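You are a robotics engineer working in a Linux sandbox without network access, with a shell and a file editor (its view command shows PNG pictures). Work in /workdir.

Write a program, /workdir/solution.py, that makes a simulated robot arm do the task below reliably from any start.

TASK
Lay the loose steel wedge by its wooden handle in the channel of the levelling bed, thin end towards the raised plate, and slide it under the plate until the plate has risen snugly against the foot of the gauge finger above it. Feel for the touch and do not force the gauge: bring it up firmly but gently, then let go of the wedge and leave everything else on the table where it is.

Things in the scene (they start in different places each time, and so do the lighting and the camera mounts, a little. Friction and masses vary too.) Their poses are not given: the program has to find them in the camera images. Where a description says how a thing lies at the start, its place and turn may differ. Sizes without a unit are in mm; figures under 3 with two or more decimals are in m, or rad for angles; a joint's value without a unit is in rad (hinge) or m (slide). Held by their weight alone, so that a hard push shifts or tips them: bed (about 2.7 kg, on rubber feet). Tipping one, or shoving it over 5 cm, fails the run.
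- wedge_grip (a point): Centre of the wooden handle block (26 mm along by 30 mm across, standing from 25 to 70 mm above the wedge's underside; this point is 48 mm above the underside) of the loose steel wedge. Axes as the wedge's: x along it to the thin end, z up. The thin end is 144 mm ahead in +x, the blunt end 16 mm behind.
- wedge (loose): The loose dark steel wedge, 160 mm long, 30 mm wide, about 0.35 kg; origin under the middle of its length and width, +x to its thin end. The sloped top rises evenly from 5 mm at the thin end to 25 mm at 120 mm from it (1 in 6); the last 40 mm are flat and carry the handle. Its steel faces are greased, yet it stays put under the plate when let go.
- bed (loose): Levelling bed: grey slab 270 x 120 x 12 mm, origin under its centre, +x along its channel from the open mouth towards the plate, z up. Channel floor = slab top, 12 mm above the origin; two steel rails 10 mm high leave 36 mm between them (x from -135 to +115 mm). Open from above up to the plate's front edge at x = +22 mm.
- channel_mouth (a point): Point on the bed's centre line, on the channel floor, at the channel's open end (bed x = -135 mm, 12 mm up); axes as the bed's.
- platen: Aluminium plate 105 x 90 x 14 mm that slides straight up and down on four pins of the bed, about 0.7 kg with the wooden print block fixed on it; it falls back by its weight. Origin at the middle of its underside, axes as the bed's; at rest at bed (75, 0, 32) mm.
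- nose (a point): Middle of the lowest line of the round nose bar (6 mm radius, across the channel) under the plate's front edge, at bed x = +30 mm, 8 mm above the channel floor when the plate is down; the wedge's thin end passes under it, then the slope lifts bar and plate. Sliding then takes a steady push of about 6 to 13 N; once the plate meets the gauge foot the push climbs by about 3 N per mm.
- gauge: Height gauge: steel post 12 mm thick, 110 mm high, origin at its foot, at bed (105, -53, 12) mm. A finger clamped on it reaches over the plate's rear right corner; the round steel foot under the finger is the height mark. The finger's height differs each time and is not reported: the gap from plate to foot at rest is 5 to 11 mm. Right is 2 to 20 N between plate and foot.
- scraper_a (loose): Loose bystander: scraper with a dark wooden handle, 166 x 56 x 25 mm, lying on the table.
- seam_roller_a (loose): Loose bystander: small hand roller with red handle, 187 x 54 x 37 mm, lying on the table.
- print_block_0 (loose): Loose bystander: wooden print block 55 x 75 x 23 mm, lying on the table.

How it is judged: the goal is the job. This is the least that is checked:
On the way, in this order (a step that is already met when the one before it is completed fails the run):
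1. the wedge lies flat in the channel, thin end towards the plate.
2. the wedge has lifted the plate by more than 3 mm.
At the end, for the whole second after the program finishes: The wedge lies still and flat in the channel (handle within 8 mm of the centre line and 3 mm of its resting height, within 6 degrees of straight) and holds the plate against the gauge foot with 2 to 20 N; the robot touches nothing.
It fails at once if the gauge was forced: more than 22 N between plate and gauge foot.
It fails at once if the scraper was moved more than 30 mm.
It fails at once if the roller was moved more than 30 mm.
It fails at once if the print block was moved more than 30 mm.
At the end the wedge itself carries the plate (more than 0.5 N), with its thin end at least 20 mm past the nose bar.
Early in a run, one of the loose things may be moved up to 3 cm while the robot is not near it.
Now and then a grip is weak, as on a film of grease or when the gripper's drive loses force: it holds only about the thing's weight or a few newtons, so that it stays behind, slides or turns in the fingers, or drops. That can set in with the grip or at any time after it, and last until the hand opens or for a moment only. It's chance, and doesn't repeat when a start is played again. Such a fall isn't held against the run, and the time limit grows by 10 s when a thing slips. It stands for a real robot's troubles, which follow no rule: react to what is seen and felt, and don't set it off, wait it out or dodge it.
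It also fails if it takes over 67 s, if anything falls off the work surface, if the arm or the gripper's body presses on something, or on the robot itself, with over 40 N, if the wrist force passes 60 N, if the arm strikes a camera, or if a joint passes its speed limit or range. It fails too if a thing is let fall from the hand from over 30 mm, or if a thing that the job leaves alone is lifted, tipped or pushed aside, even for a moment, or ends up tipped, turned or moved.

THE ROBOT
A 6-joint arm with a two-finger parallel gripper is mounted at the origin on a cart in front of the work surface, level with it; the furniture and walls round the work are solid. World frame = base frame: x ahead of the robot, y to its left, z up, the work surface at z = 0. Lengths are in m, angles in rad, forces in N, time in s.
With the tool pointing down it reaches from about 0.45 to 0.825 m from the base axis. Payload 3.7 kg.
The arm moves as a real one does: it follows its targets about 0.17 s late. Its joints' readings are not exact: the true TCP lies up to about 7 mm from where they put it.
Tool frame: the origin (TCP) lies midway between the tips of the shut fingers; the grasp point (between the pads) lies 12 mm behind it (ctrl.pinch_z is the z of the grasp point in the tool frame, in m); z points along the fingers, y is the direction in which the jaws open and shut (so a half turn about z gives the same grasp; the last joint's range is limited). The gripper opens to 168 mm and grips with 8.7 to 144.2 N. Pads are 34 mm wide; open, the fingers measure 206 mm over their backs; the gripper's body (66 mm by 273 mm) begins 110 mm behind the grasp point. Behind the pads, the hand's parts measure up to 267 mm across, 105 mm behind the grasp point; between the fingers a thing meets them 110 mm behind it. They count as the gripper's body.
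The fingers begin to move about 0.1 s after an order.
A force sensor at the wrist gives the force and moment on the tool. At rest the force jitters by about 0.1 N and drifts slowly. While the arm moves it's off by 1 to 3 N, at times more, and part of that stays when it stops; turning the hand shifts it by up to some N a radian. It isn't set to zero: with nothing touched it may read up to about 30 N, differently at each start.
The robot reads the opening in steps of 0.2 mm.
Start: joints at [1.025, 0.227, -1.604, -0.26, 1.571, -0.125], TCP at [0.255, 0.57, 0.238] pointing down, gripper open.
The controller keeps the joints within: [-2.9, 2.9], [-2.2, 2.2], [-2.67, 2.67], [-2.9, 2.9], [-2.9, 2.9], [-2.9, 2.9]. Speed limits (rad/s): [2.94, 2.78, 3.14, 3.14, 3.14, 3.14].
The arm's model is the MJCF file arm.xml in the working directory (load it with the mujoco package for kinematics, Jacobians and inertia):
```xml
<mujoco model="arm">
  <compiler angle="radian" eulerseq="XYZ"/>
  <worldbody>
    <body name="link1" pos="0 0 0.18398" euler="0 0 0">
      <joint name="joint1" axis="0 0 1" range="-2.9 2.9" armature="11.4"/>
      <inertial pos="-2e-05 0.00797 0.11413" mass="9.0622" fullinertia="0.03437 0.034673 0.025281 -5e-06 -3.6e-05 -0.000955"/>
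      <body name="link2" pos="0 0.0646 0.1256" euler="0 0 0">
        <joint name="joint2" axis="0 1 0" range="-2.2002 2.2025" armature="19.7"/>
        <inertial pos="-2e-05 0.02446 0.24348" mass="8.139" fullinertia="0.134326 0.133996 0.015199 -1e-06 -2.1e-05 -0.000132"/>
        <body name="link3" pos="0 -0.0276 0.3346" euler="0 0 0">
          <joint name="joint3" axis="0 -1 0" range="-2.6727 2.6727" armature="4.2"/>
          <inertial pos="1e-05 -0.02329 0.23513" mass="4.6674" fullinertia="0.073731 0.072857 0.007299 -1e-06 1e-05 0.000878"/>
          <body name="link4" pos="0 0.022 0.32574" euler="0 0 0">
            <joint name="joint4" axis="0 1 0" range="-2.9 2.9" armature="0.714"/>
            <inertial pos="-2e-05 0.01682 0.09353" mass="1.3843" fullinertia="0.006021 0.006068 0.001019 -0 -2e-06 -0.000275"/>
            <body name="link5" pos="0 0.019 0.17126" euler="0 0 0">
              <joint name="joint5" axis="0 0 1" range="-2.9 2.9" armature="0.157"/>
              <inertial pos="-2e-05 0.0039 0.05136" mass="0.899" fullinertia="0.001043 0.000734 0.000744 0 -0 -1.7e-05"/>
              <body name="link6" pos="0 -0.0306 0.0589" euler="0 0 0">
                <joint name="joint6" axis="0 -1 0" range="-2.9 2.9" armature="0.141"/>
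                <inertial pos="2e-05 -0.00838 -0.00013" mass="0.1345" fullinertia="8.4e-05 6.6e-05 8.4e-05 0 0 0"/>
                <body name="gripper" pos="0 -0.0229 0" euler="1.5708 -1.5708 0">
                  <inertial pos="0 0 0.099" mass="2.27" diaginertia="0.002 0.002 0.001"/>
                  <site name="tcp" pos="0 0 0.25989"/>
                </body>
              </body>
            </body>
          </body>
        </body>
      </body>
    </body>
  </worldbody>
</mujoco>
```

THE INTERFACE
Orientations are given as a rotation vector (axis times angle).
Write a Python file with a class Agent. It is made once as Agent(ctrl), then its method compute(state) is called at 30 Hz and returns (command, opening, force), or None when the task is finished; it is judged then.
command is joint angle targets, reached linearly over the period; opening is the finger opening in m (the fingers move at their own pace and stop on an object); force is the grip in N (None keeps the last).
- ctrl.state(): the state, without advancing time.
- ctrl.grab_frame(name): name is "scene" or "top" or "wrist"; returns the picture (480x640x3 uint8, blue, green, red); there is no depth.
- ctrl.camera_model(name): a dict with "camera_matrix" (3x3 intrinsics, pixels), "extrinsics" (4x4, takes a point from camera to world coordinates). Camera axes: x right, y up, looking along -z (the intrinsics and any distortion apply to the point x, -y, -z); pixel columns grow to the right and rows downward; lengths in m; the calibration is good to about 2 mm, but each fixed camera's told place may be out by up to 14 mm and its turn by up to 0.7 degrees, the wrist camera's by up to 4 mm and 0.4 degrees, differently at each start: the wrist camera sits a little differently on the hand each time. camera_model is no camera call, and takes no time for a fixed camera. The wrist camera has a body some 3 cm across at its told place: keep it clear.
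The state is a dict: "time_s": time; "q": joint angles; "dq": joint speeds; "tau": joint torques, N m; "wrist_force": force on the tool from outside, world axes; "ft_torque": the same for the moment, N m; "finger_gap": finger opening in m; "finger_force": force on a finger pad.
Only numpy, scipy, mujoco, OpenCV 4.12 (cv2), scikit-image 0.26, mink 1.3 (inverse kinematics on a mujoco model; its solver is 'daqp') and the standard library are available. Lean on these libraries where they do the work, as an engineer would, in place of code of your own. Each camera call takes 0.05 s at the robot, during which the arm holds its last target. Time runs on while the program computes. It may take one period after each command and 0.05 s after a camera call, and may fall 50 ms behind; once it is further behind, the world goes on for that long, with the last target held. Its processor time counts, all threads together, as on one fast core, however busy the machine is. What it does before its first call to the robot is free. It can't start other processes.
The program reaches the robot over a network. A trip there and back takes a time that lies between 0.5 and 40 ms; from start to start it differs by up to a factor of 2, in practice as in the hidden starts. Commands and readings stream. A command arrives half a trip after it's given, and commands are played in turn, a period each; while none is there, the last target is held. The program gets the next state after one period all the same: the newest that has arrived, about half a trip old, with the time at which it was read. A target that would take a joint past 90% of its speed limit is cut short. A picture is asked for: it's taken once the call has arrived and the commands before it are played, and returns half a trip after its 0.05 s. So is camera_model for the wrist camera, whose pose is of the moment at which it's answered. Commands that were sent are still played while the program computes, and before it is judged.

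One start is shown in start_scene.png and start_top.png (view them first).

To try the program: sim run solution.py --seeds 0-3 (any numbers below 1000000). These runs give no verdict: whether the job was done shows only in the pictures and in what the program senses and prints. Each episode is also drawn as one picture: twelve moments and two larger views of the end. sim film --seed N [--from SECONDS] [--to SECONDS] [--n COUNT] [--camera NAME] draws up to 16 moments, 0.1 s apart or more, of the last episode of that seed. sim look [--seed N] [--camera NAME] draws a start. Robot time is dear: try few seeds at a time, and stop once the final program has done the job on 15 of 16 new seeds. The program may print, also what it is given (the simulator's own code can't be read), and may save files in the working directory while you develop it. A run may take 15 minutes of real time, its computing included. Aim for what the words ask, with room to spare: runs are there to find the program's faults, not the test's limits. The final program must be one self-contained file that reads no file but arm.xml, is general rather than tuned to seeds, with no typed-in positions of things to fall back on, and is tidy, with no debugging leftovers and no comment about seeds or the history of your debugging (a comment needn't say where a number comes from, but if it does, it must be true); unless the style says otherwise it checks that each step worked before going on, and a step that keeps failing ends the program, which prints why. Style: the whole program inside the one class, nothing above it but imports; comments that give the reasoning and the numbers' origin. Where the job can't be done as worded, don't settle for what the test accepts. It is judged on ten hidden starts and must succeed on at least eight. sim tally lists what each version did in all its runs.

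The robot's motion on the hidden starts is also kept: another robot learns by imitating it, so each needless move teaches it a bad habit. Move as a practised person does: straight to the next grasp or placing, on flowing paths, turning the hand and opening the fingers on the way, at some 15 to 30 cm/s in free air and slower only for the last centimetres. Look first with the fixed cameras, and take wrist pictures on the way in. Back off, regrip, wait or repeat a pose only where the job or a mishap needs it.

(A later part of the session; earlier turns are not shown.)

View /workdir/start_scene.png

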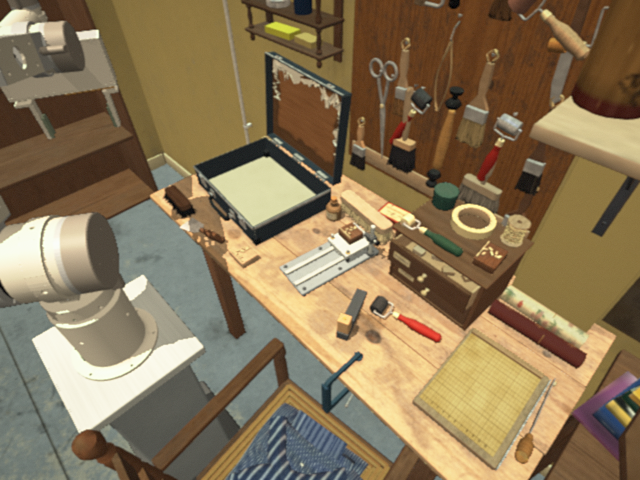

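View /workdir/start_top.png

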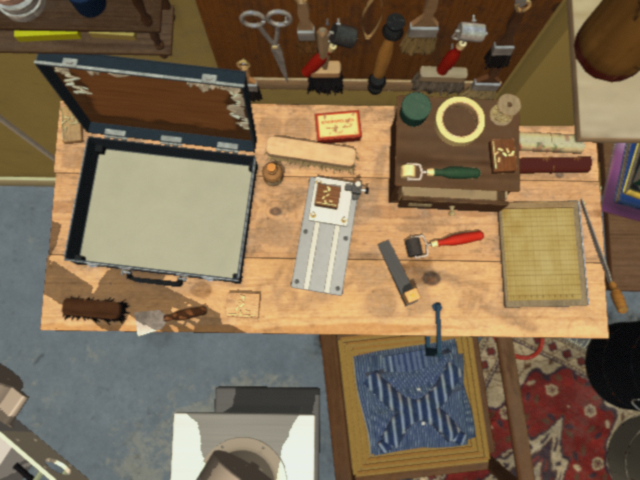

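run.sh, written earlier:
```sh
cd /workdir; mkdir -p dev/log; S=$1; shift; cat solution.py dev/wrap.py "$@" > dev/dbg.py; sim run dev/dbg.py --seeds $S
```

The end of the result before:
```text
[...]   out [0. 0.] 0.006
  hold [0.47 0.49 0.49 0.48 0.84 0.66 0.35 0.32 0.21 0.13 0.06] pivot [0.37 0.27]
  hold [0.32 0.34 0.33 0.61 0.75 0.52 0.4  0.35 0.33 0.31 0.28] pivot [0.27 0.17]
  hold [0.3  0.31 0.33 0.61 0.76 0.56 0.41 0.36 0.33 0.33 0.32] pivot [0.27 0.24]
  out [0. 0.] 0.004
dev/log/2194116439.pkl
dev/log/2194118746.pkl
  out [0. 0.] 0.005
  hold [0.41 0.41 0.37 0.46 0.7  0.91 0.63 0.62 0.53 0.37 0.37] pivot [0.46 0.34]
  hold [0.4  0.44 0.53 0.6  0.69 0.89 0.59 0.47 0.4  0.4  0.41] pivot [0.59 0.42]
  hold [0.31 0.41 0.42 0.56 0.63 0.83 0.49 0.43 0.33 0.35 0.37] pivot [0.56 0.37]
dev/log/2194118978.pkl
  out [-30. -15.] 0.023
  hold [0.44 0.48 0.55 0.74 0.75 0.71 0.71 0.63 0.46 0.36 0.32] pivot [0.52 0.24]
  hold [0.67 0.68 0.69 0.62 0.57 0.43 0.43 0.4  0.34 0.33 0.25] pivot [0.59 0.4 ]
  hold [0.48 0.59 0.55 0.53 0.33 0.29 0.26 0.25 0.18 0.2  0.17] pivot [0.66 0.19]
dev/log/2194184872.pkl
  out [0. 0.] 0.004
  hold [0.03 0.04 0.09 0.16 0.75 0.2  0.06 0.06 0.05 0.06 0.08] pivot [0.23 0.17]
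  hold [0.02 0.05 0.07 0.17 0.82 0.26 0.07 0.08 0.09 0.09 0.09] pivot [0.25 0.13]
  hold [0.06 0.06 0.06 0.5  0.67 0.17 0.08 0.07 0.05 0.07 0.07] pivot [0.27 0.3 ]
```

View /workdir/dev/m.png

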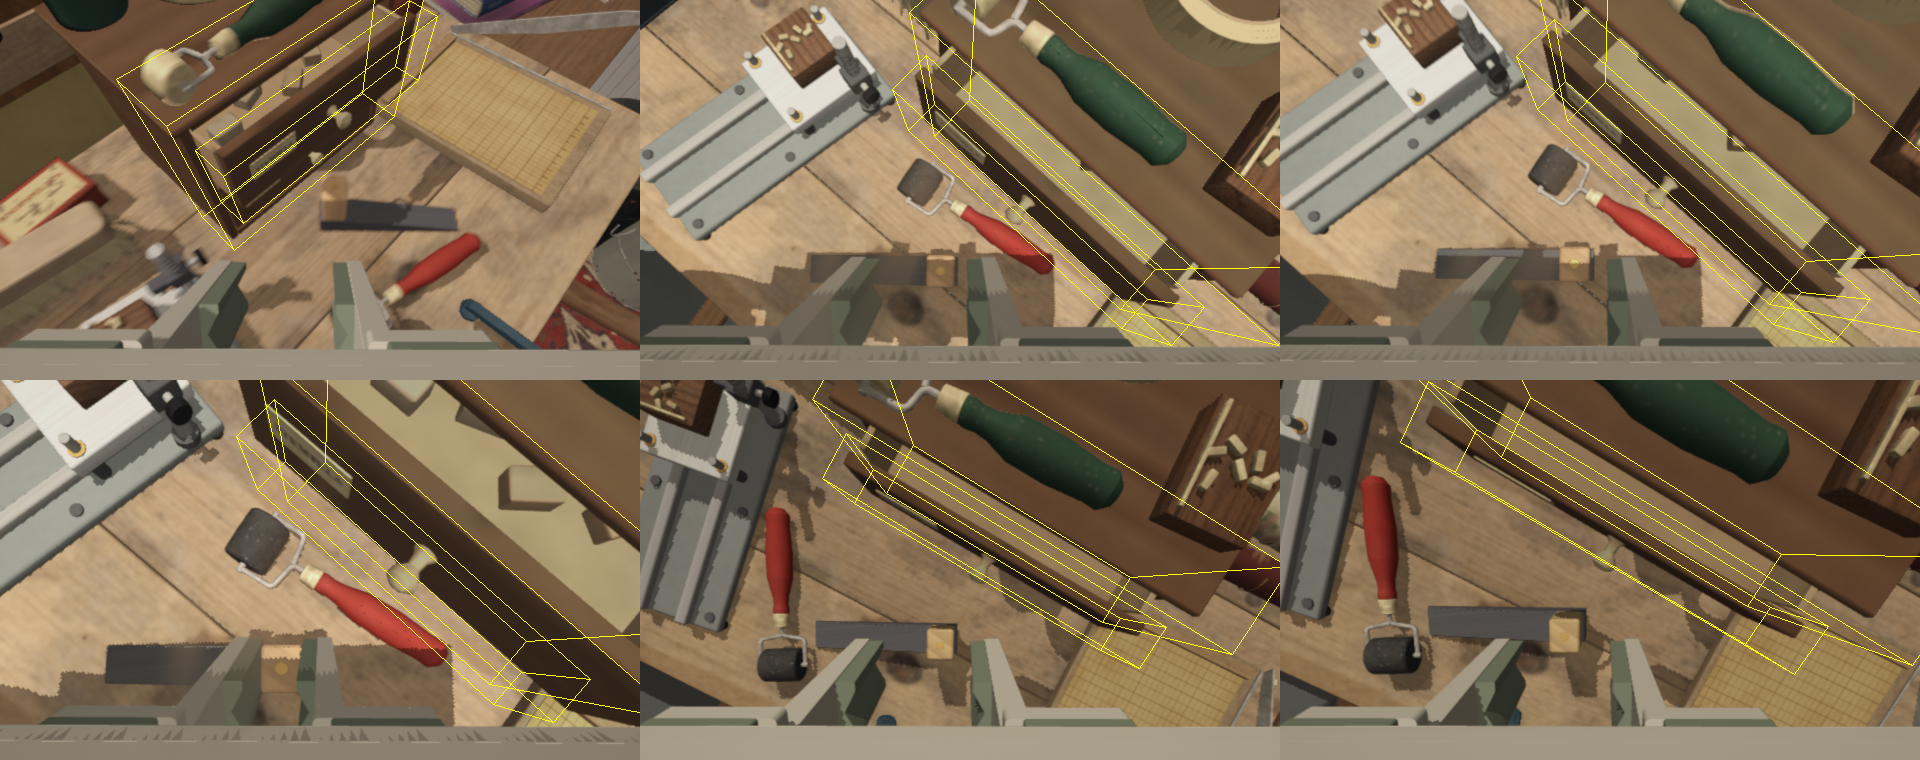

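```bash
cd /workdir; PYTHONPATH=dev python - <<'E'
from ed import *
between("    def check_hold(","    def mark_bed(",'''    def check_hold(self, view):
        """See whether the wedge still sits in the hand as it did, or has at most sunk a little."""
        self.mark_bed(view, plate_hides=False)
        wedge = view.hand @ self.held
        grip_z = np.linalg.inv(self.held)[2, 3]

        def agreement(sink, droop):
            slipped = wedge @ self.frame([0, 0, grip_z - sink, 0, droop, 0]) @ self.frame([0, 0, -grip_z, 0, 0, 0])
            return self.agreement(view, self.wedge_shape, self.pose_of(slipped))

        # Shadows on the bed can wipe out much of the blade's outline, so a slip is believed only
        # if it explains the picture far better. The blade can droop only in a grasp of the sides.
        slips = [(sink, 0.0) for sink in np.arange(0.004, 0.025, 0.004)]
        if not self.held_by_ends():
            slips += [(0.0, droop) for droop in np.arange(0.08, 0.65, 0.06)]
        unmoved = agreement(0.0, 0.0)
        best, sink, droop = max((agreement(*slip), *slip) for slip in slips)
        if best > unmoved + 0.25 and not droop and sink < 0.013:
            self.held = self.held @ self.frame([0, 0, -sink, 0, 0, 0])
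        elif best > unmoved + 0.25 or unmoved < 0.2:
            raise self.Mishap("the wedge has shifted in the fingers")

''')
rep("abs(self.held[1, 0]) > 0.7 else","self.held_by_ends() else")
rep("    def check_fingers(self):",'''    def held_by_ends(self):
        """Whether the jaws close along the wedge, on the handle's front and rear."""
        return abs(self.held[1, 0]) > 0.7

    def check_fingers(self):''')
rep('''"""Update the bed's pose, and the wedge's in the hand, from one wrist picture."""''','''"""Update the bed's pose from a wrist picture past the held wedge, and return the picture."""''')
rep('''pose, gripper
        self.check_hold(view)''','''pose, gripper
        return view''')
rep('''        yield from self.insist(self.see_bed, 0.012, (0,))
        self.move(self.hand_over_bed(self.held, self.LAY_X, self.FLOOR + 0.017), 0.6)
        yield from self.play(leaving=0.2)
''','''        self.check_hold((yield from self.insist(self.see_bed, 0.012, (0,))))
''')
rep("turning it on the way, and down to just above the rails.","turning it on the way, and start it downwards.")
between("        # The arm is stiff (some","    def slide(",'''        for aside in (0.0, 0.003, -0.003):    # if it lands on a rail, try to either side
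            above = self.hand_over_bed(self.held, self.LAY_X, self.FLOOR + 0.017)
            above[:3] += aside * self.frame(self.bed)[:3, 1]
            self.move(above, 0.6)
            yield from self.wait(0.8 if aside else 0.4)
            # The arm is stiff (some 25 N per mm) and 0.2 s late, so the last millimetres are slow.
            yield from self.touch_down(lambda height: np.interp(height - self.FLOOR, (0.003, 0.006), (0.005, 0.012)))
            self.check_fingers()
            if self.in_channel(self.pose_of(self.hand() @ self.held)):
                return
        raise self.Mishap("the wedge did not come to rest on the channel's floor")

''')
rep("+ count(points - shift, -0.016, 0.003) + 300 * np.hypot(*shift)","+ count(points - shift, -0.016, 0.003) + np.abs(shift) @ (300, 750)")
rep('''            return count(points - shift, 0.085''','''            # Straight back is safest: the blade only gets thinner under whatever is above it.
            return count(points - shift, 0.085''')
between("        # Costs are weighed against","            laid, driven =",'''        wedge = self.frame(self.wedge)
        # Costs are weighed against a radian of lean. The handle's ends are preferred to its sides:
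        # there the pads bear the blade's weight and the push squarely, not by friction.
        options = []
        for turn, lean in itertools.product(np.radians((0, 90, -90)), np.radians(range(-48, 49, 8))):
            # The hand's tilt here and at the bed; the two differ if the wedge has fallen over.
            tilts = np.arccos(min(1.0, (wedge @ self.frame([0, 0, 0, turn, lean, 0]))[2, 2])), abs(lean)
            if tilts[0] < 1.0:
                cost = sum(tilt + tilt ** 2 for tilt in tilts) / 2 + 0.6 * (turn == 0)
                options += [(cost + 40 * higher, turn, lean, higher) for higher in (0.0, 0.006, 0.012, 0.016)]
        best_cost, best = np.inf, None
        for cost, turn, lean, higher in sorted(options):
            if cost > best_cost:
                break
            hold = self.frame([0, 0, self.GRIP_Z + higher, turn, lean, 0])
            # A handle lying on its side is taken high enough for the finger tips to miss what it lies on.
            low = (wedge @ hold)[2, 3] - self.apply(wedge, self.handle)[:, 2].min()
            hold[:3, 3] += wedge[2, :3] * max(0.0, 0.025 - low)
            pick = self.hand_on_wedge(hold)
''')
between('''        """Least distance from the points to the chest''',"    def carry_bow",'''        """Least distance from the points to the chest of drawers and the gauge, negative inside them."""
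        # Boxes measured in pictures, a few mm too large: the chest with the tools on it, its open
        # drawer, and the gauge with its clamp.
        obstacles = ((self.chest, (0.004, -0.3, 0), (0.3, 0.005, 0.23)),
                     (self.chest, (-0.029, -0.3, 0), (0.3, -0.005, 0.167)),
                     (self.bed, (0.09, -0.08, 0), (0.12, -0.04, 0.122)))
        distances = []
        for pose, low, high in obstacles:
            local = self.apply(np.linalg.inv(self.frame(pose)), points)
            beyond = np.maximum(low - local, local - high)
            distances.append((np.linalg.norm(beyond.clip(0), axis=1) + beyond.max(1).clip(max=0)).min())
        return min(distances)

''')
rep('''        for roll in (0.0, -0.35, 0.35):       # 0.35: one side up on a rail
            start = np.r_[self.wedge[:2], self.bed[2] + self.FLOOR, self.wedge[3], 0, roll]''','''        for roll in (0.0, -0.4, 0.4, -1.4, 1.4):      # upright, one side up on a rail, fallen over
            start = np.r_[self.wedge[:2], self.bed[2] + 0.008 + 0.015 * abs(np.sin(roll)), self.wedge[3], 0, roll]''')
rep("the wedge is not to be seen standing on its underside","the wedge is no longer to be seen")
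save()
E
rm -f dev/m.png dev/m2.png; bash dev/run.sh 8,11,20,23,29,57 | grep -v drawn
```

```text
undefined set() unused {'compute'} longest 126
seed 8: ran (21.32 s, 0.37 s of it while the program computed)
  peaks (forces smoothed over 0.04 s; joint_speed as a share of its limit): {'wrist_N': 17.06, 'joint_speed': 0.24}
  printed:
      grasp [90. -8.] 0.055 room 0.033 [ 0.436 -0.325 -0.     5.907] [0. 0.] [ 0.633 -0.34   0.   ]
    0.00 reach 
      fit wedge 0.63 [ 447.1 -312.2   -8.4] [336.7   0.    0. ]
      grasp [ 90. -16.] 0.055 room 0.022 [ 0.447 -0.312 -0.008  5.876] [0. 0.] [ 0.627 -0.332 -0.008]
      fit wedge 0.75 [ 447.2 -310.1   -6.2] [336.4   0.    0. ]
    5.79 grasp 
      fit wedge 0.73 [ 446.4 -310.3  -10.3] [336.3   0.    0. ]
    6.22 lift [-0.0504126   0.02199023]
    7.09 carry 
      fit bed 0.74 [ 532.1 -119.5   -7.4] [6.5 0.  0. ]
      fit bed 0.80 [ 532.4 -119.7   -8.7] [6.4 0.  0. ]
    9.14 lay 
    11.64 slide 
    The plate is against the gauge: the push climbed from 3.7 to 9.5 N.
    19.01 finish 
      fit wedge 0.79 [ 499.8 -123.2    2.2] [6.5 0.2 0.1]
    19.94  
    log 2197609554
seed 11: ran (21.47 s, 0.51 s of it while the program computed)
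  peaks (forces smoothed over 0.04 s; joint_speed as a share of its limit): {'wrist_N': 17.71, 'joint_speed': 0.82}
  printed:
      grasp [ 90. -32.] 0.071 room 0.015 [ 0.555 -0.402 -0.     3.866] [0. 0.] [ 0.617 -0.328  0.   ]
    0.00 reach 
      fit wedge 0.53 [ 567.7 -428.   -11.3] [221.5   0.    0. ]
      grasp [ 90. -40.] 0.071 room 0.009 [ 0.568 -0.428 -0.011  3.865] [0. 0.] [ 0.624 -0.333 -0.011]
      fit wedge 0.66 [ 570.4 -426.9  -13.3] [221.2   0.    0. ]
    5.88 grasp 
      fit wedge 0.67 [ 566.4 -428.4  -11.1] [221.1   0.    0. ]
    6.32 lift [0. 0.]
    6.86 carry 
      fit bed 0.74 [ 530.1 -184.6  -15.1] [-12.7   0.    0. ]
      fit bed 0.81 [ 529.2 -185.2  -15.2] [-12.9   0.    0. ]
    10.07 lay 
    11.64 slide 
    The plate is against the gauge: the push climbed from 4.3 to 11.0 N.
    19.14 finish 
      fit wedge 0.96 [ 499.2 -175.9   -3. ] [-12.6   0.2   0.1]
    20.07  
    log 2197609605
seed 20: ran (20.13 s, 0.4 s of it while the program computed)
  peaks (forces smoothed over 0.04 s; joint_speed as a share of its limit): {'wrist_N': 35.95, 'joint_speed': 0.24}
  printed:
      grasp [90.  0.] 0.055 room 0.059 [ 0.396 -0.433 -0.     6.18 ] [0. 0.] [ 0.628 -0.342  0.   ]
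    0.00 reach 
      fit wedge 0.74 [ 403.4 -436.9  -10.9] [353.3   0.    0. ]
      grasp [90.  0.] 0.055 room 0.059 [ 0.403 -0.437 -0.011  6.166] [0. 0.] [ 0.636 -0.345 -0.011]
      fit wedge 0.73 [ 403.7 -436.6  -10.5] [353.3   0.    0. ]
    6.00 grasp 
      fit wedge 0.87 [ 406.1 -435.9   -6.5] [353.9   0.    0. ]
    6.43 lift [-0.01255993  0.02161592]
    7.30 carry 
      fit bed 0.60 [ 550.1 -194.5   -6.1] [-5.7  0.   0. ]
      fit bed 0.59 [ 550.1 -195.    -6.9] [-5.6  0.   0. ]
    9.56 lay 
    11.72 slide 
    The plate is against the gauge: the push climbed from 4.4 to 11.4 N.
    17.82 finish 
      fit wedge 0.91 [ 501.5 -191.9    2. ] [-5.8  0.5 -0.3]
    18.76  
    log 2197611019
seed 23: ran (18.3 s, 0.29 s of it while the program computed)
  peaks (forces smoothed over 0.04 s; joint_speed as a share of its limit): {'wrist_N': 16.42, 'joint_speed': 0.38}
  printed:
      grasp [90.  0.] 0.055 room 0.109 [ 0.429 -0.259 -0.     4.615] [0. 0.] [ 0.627 -0.341  0.   ]
    0.00 reach 
      fit wedge 0.73 [ 420.8 -251.8   -2.5] [264.7   0.    0. ]
      grasp [90.  0.] 0.055 room 0.109 [ 0.421 -0.252 -0.003  4.619] [0. 0.] [ 0.619 -0.334 -0.003]
      fit wedge 0.80 [ 421.1 -252.    -2.8] [264.6   0.    0. ]
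    5.47 grasp 
      fit wedge 0.98 [ 420.8 -254.8   -3.1] [264.6   0.    0. ]
    5.90 lift [0. 0.]
    6.45 carry 
      fit bed 0.59 [ 553.8 -173.2   -4.1] [-10.5   0.    0. ]
      fit bed 0.60 [ 553.9 -172.4   -4.7] [-10.4   0.    0. ]
    8.90 lay 
    10.85 slide 
    The plate is against the gauge: the push climbed from 5.9 to 15.0 N.
    15.98 finish 
      fit wedge 0.77 [ 491.8 -161.9    3.5] [-9.5  0.4 -0. ]
    16.92  
    log 2197610523
seed 29: ran (20.16 s, 0.3 s of it while the program computed)
  peaks (forces smoothed over 0.04 s; joint_speed as a share of its limit): {'wrist_N': 18.65, 'joint_speed': 0.37}
  printed:
      grasp [90.  0.] 0.055 room 0.056 [ 0.452 -0.313 -0.     5.104] [0. 0.] [ 0.626 -0.323  0.   ]
    0.00 reach 
      fit wedge 0.86 [ 451.4 -290.2   -8.7] [291.7   0.    0. ]
      grasp [90.  0.] 0.055 room 0.057 [ 0.451 -0.29  -0.009  5.092] [0. 0.] [ 0.625 -0.301 -0.009]
      fit wedge 0.96 [ 451.5 -287.9   -9.1] [291.8   0.    0. ]
    5.58 grasp 
      fit wedge 0.95 [ 450.7 -288.8   -8. ] [292.5   0.    0. ]
    6.01 lift [-0.00558085  0.01392315]
    6.88 carry 
      fit bed 0.59 [ 542.2 -186.6   -7.6] [-5.9  0.   0. ]
      fit bed 0.65 [ 542.2 -189.1   -7.8] [-7.  0.  0.]
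    9.02 lay 
    11.28 slide 
    The plate is against the gauge: the push climbed from 4.8 to 12.5 N.
    17.85 finish 
      fit wedge 0.98 [ 499.1 -184.7    1.4] [-6.8  0.3  0.1]
    18.78  
    log 2197885119
seed 57: ran (27.15 s, 1.03 s of it while the program computed)
  peaks (forces smoothed over 0.04 s; joint_speed as a share of its limit): {'wrist_N': 16.53, 'joint_speed': 0.48}
  printed:
      grasp [90. -8.] 0.055 room 0.027 [ 0.585 -0.263 -0.     4.091] [0. 0.] [ 0.634 -0.329  0.   ]
    0.00 reach 
      fit wedge 0.92 [ 575.9 -266.2   -2.8] [233.8   0.    0. ]
      grasp [90. -8.] 0.055 room 0.027 [ 0.576 -0.266 -0.003  4.08 ] [0. 0.] [ 0.626 -0.331 -0.003]
      fit wedge 0.88 [ 575.9 -265.9   -3.5] [233.9   0.    0. ]
    5.50 grasp 
      fit wedge 0.93 [ 573.2 -268.2   -8.1] [233.8   0.    0. ]
    5.93 lift [0. 0.]
    Mishap: the wedge has shifted in the fingers
    6.47 put_down 
    log 2197893956
    8.03 look_again 
      grasp [90. -8.] 0.055 room 0.025 [ 0.574 -0.266 -0.005 -2.207] [0. 0.] [ 0.626 -0.331 -0.003]
    8.83 reach 
      fit wedge 0.91 [ 574.4 -265.8   -4.9] [-126.4    0.     0. ]
      grasp [90. -8.] 0.055 room 0.025 [ 0.574 -0.266 -0.005 -2.207] [0. 0.] [ 0.626 -0.331 -0.003]
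      fit wedge 0.87 [ 574.3 -265.8   -4.3] [-126.3    0.     0. ]
    11.44 grasp 
      fit wedge 0.94 [ 573.7 -266.    -7.7] [-126.5    0.     0. ]
    11.88 lift [0.00295713 0.00403179]
    12.74 carry 
      fit bed 0.72 [ 537.2 -116.4   -6.1] [9.2 0.  0. ]
      fit bed 0.71 [ 537.1 -116.3   -6.1] [9.3 0.  0. ]
    15.74 lay 
    18.14 slide 
    The plate is against the gauge: the push climbed from 3.6 to 9.6 N.
    24.84 finish 
      fit wedge 0.92 [ 496.4 -122.8    0.9] [9.6 0.3 0.3]
    25.77  
    log 2197893956
6 run
```

```bash
cd /workdir; python dev/raw.py 2197893956 5.3 8.3; mv dev/m.png dev/a.png; python dev/raw.py 2197611019 0 14;  python -c "
import cv2,numpy as np
cv2.imwrite('dev/a.png',cv2.resize(np.hstack([cv2.imread('dev/a.png'),cv2.imread('dev/m.png')]),None,fx=.8,fy=.9,interpolation=3))"; python dev/show.py 2197609554 2197611019 2197885119 2197893956
```

View /workdir/dev/a.png

View /workdir/dev/m2.png

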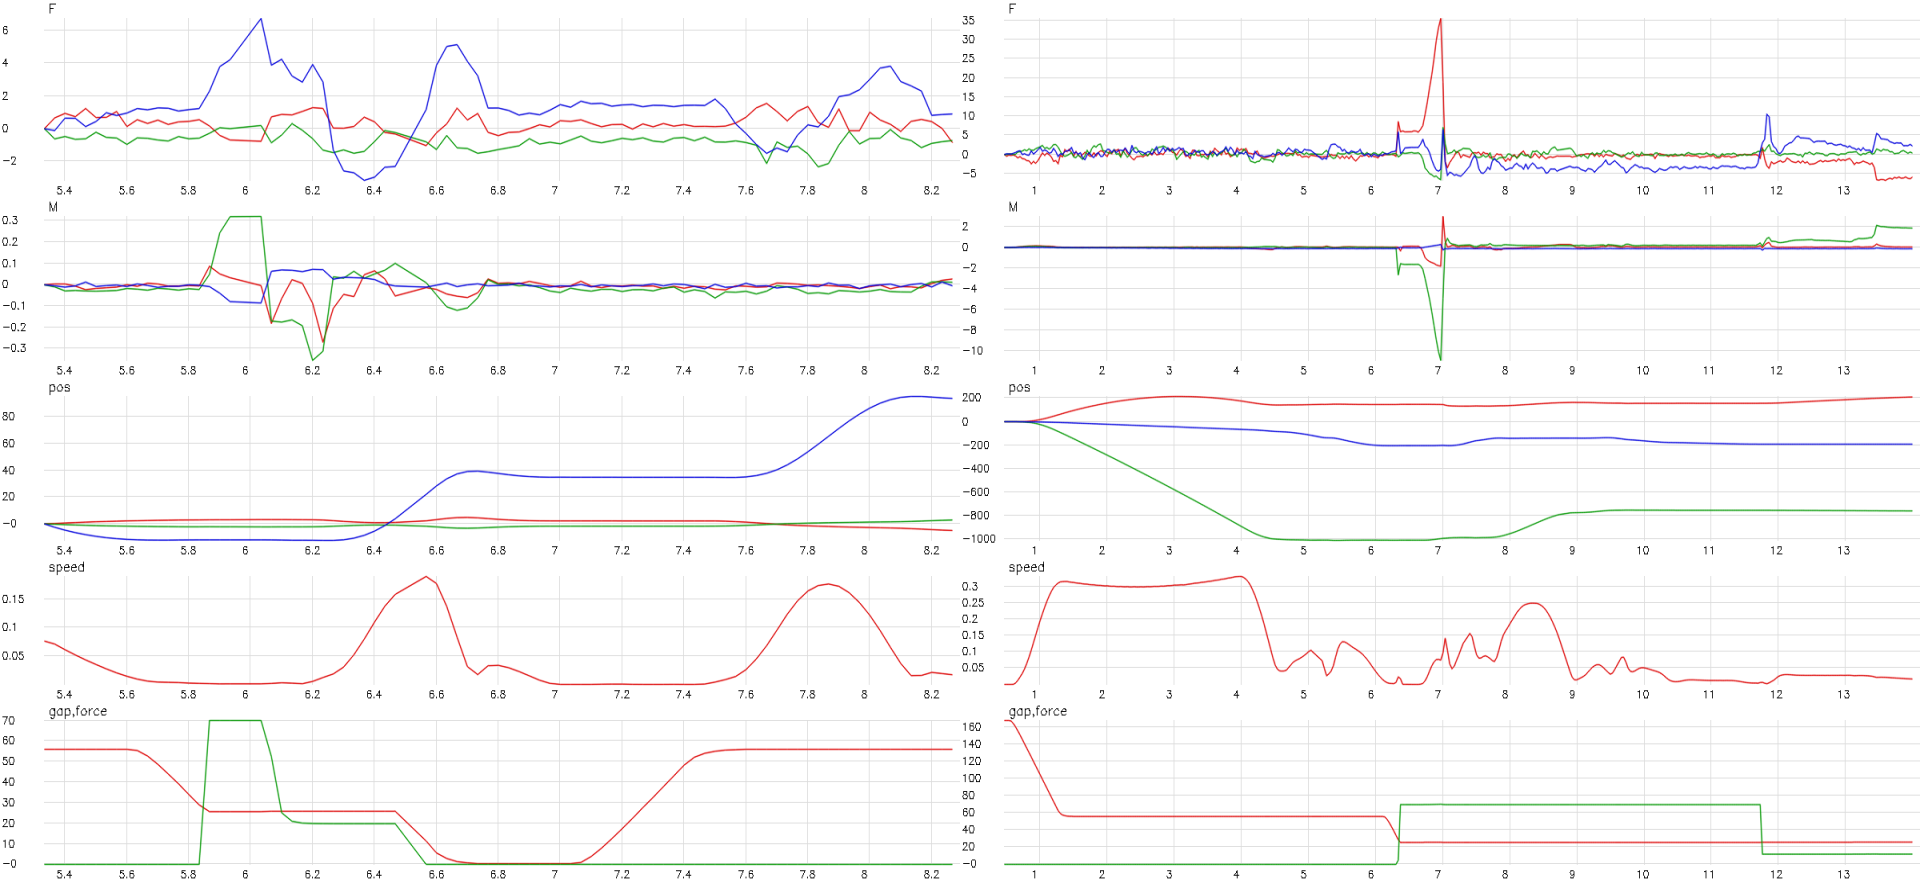

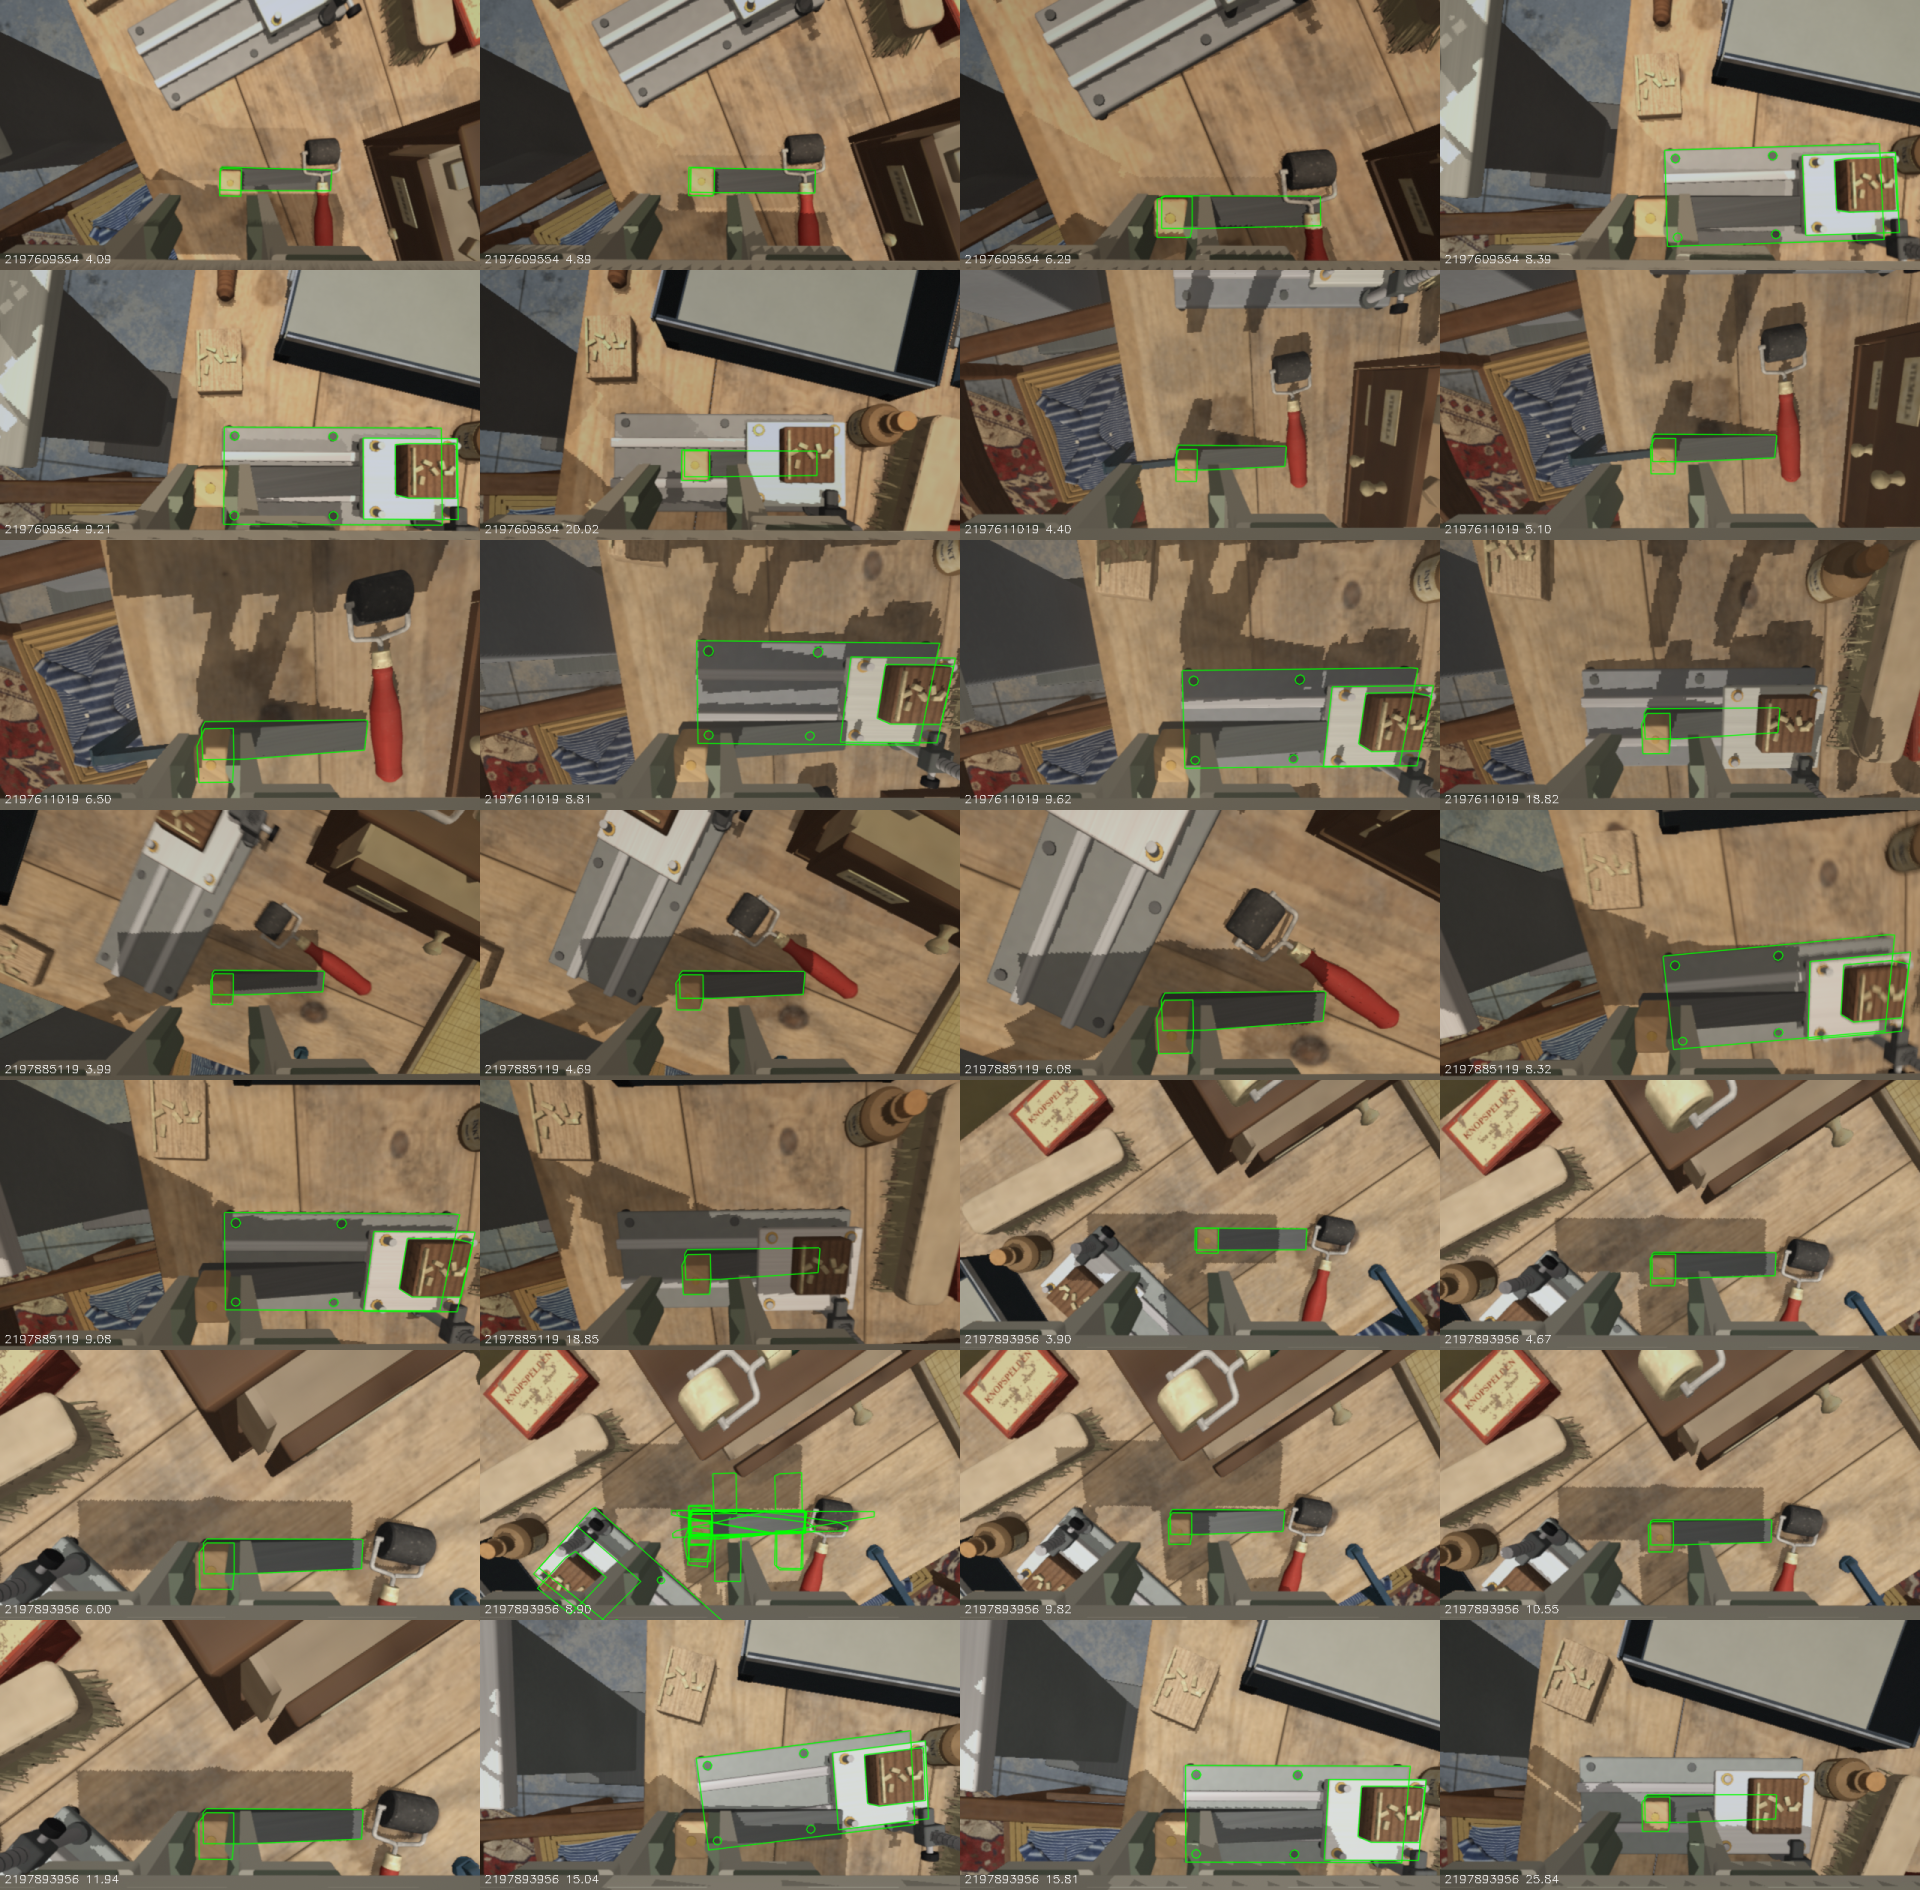

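```bash
cd /workdir; PYTHONPATH=dev python - <<'E'
from ed import *
between("        # A thing is what differs","        shifts = [(-back",'''        own = self.cover(view, (self.blade, self.handle), wedge) > 0
        if view.on_bed[own].mean() > 0.3:
            return np.zeros(2)
        # A thing is red, or grey beside the wedge, or thin and bright over it; small specks are knots.
        greyness = view.grey / self.table_level(view, self.wedge)
        wire = view.light > 1.5 * cv2.morphologyEx(view.light, cv2.MORPH_OPEN, np.ones((9, 9)))
        things = ((greyness < 0.7) | (greyness > 1.3) & (wire | ~own)) & (view.hidden == 0)
        _, labels, sizes, _ = cv2.connectedComponentsWithStats(things.astype(np.uint8))
        rows, columns = np.nonzero((labels > 0) & (sizes[labels, cv2.CC_STAT_AREA] > 100))
        # The roller's axis is about 16 mm above the table.
        points = self.unproject(view, np.c_[columns, rows], self.wedge[2] + 0.016)
        points = self.apply(np.linalg.inv(wedge), points)[:, :2]
        points = points[(abs(points - (0.04, 0)) < (0.125, 0.045)).all(1)]

        def overlap(shift, rear, front, margin):
            """How many points are within the margin of that stretch of the shifted wedge."""
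            x, y = (points - shift).T
            return np.sum((x > rear - margin) & (x < front + margin) & (abs(y) < 0.015 + margin))

        thin = 0.085      # only from here on is the blade thin enough (15 mm) to get under anything
        if overlap(0, thin, self.TIP, 0.001) < 4 and overlap(0, thin, self.TIP, 0.005) < 60:
            return np.zeros(2)
        body = self.body_points(self.hand_on_wedge(hold))

        def cost(shift):
            if self.room(body + wedge[:3, :2] @ shift) < self.LEAST_ROOM:
                return np.inf
            above = overlap(shift, thin, self.TIP, 0.002) + 0.1 * overlap(shift, thin, self.TIP, 0.008)
            in_the_way = sum(overlap(share * np.array(shift), -0.016, thin, 0.004) for share in (0.5, 1.0))
            # Straight back is safest: the blade only gets thinner under whatever is above it.
            return above + in_the_way + np.abs(shift) @ (700, 1800)

''')
rep("count(points" if False else '''            self.move(self.goal() + np.r_[self.way_out, 0.0005, 0, 0, 0], 0.55)
            yield from self.wait(0.35)
''','''            seconds = 0.35 + np.hypot(*self.way_out) / 0.06
            self.move(self.goal() + np.r_[self.way_out, 0.0005, 0, 0, 0], seconds)
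            before = self.state["wrist_force"]
            for _ in range(int((seconds - 0.2) / self.DT)):
                yield self.command()
                if np.hypot(*(self.state["wrist_force"] - before)[:2]) > 12:     # more than the table's drag
                    self.halt()
                    break
''')
rep('''    def wait(self''','''    def halt(self):
        """Stop pressing: make the place where the hand is its target."""
        self.strokes, self.target = [], self.hand_pose(self.hand())

    def wait(self''')
rep('''                self.target = self.hand_pose(self.hand())
                raise self.Mishap("the hand bumped''','''                self.halt()
                raise self.Mishap("the hand bumped''')
rep('''        self.target = self.hand_pose(self.hand())
        if self.held is not None:''','''        self.halt()
        if self.held is not None:''')
rep('''        self.strokes = []
        if self.held is not None and not self.in_channel(self.pose_of(self.hand() @ self.held)):
            yield from self.wait(0.4)
            if self.state["finger_gap"] > 0.015:
''','''        self.strokes = []
        if self.held is None or not self.in_channel(self.pose_of(self.hand() @ self.held)):
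            yield from self.wait(0.35)    # the arm comes to rest
            if self.held is not None and self.state["finger_gap"] > 0.015:
''')
rep('''        yield from self.play(leaving=0.3)
        # A second picture''','''        # A second picture''')
rep('''self.FLOOR + 0.03), 0.7)
        yield from self.play(leaving=0.3)''','''self.FLOOR + 0.032), 0.9)
        yield from self.play(leaving=0.32)''')
save()
E
OMP_NUM_THREADS=1 python dev/t9.py | grep -v hold | paste -s | sed 's/dev.log/\n/g'
cat > dev/drop.py <<'E'

_B3 = Agent
class Agent(_B3):
    # development only: lose the wedge once, at a given distance from the channel
    dropped = None
    def command(s):
        q, o, g = super().command()
        if s.ph == 'carry' and s.dropped is None:
            d = np.linalg.norm((s.hand_over_bed(s.held, s.LAY_X, .068)[:2] - s.hand()[:2, 3]))
            if d < (.03, .06, .09, .13)[int(s.tag) % 4]: s.dropped = s.state['time_s']; print('DROP', round(d, 3))
        if s.dropped and s.state['time_s'] < s.dropped + .2: o = .0285 if s.width < .028 else .0325
        return q, o, g
E
bash dev/run.sh 3,9,13,14 dev/drop.py | grep -v 'fit '
```

```text

/2183322115.pkl	  out [0. 0.] 0.007	  out [0. 0.] 0.007	  out [0. 0.] 0.008	
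/2183322944.pkl	  out [-25.   0.] 0.033	  out [0. 0.] 0.001	
/2183323287.pkl	  out [0. 0.] 0.005	
/2190208221.pkl	  out [0. 0.] 0.006	
/2190208899.pkl	  out [0. 0.] 0.006	  out [0. 0.] 0.000	  out [0. 0.] 0.000	
/2190210648.pkl	  out [0. 0.] 0.008	
/2194116229.pkl	  out [0. 0.] 0.006	  out [0. 0.] 0.000	
/2194116439.pkl	
/2194118746.pkl	  out [0. 0.] 0.006	
/2194118978.pkl	  out [-50.  -0.] 0.039	
/2194184872.pkl	  out [0. 0.] 0.006	
/2197609554.pkl	  out [-50.  -0.] 0.038	
/2197609605.pkl	  out [0. 0.] 0.005	
/2197610523.pkl	  out [0. 0.] 0.006	
/2197611019.pkl	  out [-5. -0.] 0.037	
/2197885119.pkl	  out [0. 0.] 0.006	
/2197893956.pkl	  out [0. 0.] 0.004	  out [0. 0.] 0.005
undefined set() unused {'compute'} longest 119
seed 3: ran (13.75 s, 1.07 s of it while the program computed)
  peaks (forces smoothed over 0.04 s; joint_speed as a share of its limit): {'wrist_N': 11.48, 'joint_speed': 0.29}
  printed:
      grasp [90. -8.] 0.055 room 0.095 [ 0.374 -0.305 -0.     6.176] [0. 0.] [ 0.631 -0.342  0.   ]
    0.00 reach 
      grasp [90. -8.] 0.055 room 0.096 [ 0.37  -0.29  -0.006  6.152] [0. 0.] [ 0.626 -0.327 -0.006]
      grasp [90. -8.] 0.055 room 0.116 [ 0.35  -0.289 -0.007  6.15 ] [0. 0.] [ 0.626 -0.327 -0.006]
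    6.38 grasp 
    6.81 lift [-0.01257395 -0.01849042]
    7.86 carry 
    DROP 0.06
    Mishap: the wedge has slipped in the fingers
    9.38 put_down 
    log 2200105717
    10.82 look_again 
    Giving up: no grasp of the handle is within reach and clear of the chest of drawers
    11.68  
    log 2200105717
seed 9: ran (14.89 s, 1.56 s of it while the program computed)
  peaks (forces smoothed over 0.04 s; joint_speed as a share of its limit): {'wrist_N': 6.58, 'joint_speed': 0.42}
  printed:
      grasp [90. -8.] 0.055 room 0.046 [ 0.534 -0.349 -0.     4.579] [0. 0.] [ 0.646 -0.328  0.   ]
    0.00 reach 
      grasp [90. -8.] 0.055 room 0.046 [ 0.502 -0.337 -0.007  4.576] [0. 0.] [ 0.614 -0.315 -0.007]
    5.85 grasp 
    6.28 lift [0. 0.]
    6.83 carry 
    DROP 0.026
    Mishap: the wedge has slipped in the fingers
    8.91 put_down 
    log 2200106916
    10.34 look_again 
    Giving up: the wedge is no longer to be seen
    12.89  
    log 2200106916
seed 13: ran (12.32 s, 0.94 s of it while the program computed)
  peaks (forces smoothed over 0.04 s; joint_speed as a share of its limit): {'wrist_N': 8.61, 'joint_speed': 0.25}
  printed:
      grasp [90.  0.] 0.055 room 0.094 [ 0.384 -0.319 -0.     5.839] [0. 0.] [ 0.646 -0.32   0.   ]
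    0.00 reach 
      grasp [90.  0.] 0.055 room 0.094 [ 0.369 -0.328 -0.005  5.825] [0. 0.] [ 0.631 -0.329 -0.005]
    5.62 grasp 
    6.05 lift [0. 0.]
    6.60 carry 
    DROP 0.084
    Mishap: the wedge has slipped in the fingers
    8.02 put_down 
    log 2200106058
    9.45 look_again 
    Giving up: no grasp of the handle is within reach and clear of the chest of drawers
    10.28  
    log 2200106058
seed 14: ran (21.12 s, 0.93 s of it while the program computed)
  peaks (forces smoothed over 0.04 s; joint_speed as a share of its limit): {'wrist_N': 17.28, 'joint_speed': 0.34}
  printed:
      grasp [90.  0.] 0.055 room 0.051 [ 0.475 -0.366 -0.     4.928] [0. 0.] [ 0.632 -0.313  0.   ]
    0.00 reach 
      grasp [90.  0.] 0.055 room 0.051 [ 0.466 -0.381 -0.008  4.922] [0. 0.] [ 0.624 -0.328 -0.008]
    5.76 grasp 
    6.19 lift [0. 0.]
    6.73 carry 
    DROP 0.025
    Mishap: the wedge has slipped in the fingers
    8.63 put_down 
    log 2200106124
    10.07 look_again 
      grasp [90.  0.] 0.055 room 0.102 [ 0.429 -0.138  0.006 -0.104] [0. 0.] [ 0.624 -0.328 -0.008]
    10.83 reach 
      grasp [90.  0.] 0.055 room 0.102 [ 0.429 -0.138  0.006 -0.105] [0. 0.] [ 0.624 -0.328 -0.008]
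    13.35 grasp 
    14.28 slide 
    The plate is against the gauge: the push climbed from 4.1 to 10.7 N.
    18.82 finish 
    19.75  
    log 2200106124
seed 3 drawn, picture: /workdir/pics/film_33_3.png
seed 9 drawn, picture: /workdir/pics/film_33_9.png
seed 13 drawn, picture: /workdir/pics/film_33_13.png
seed 14 drawn, picture: /workdir/pics/film_33_14.png
4 run
```

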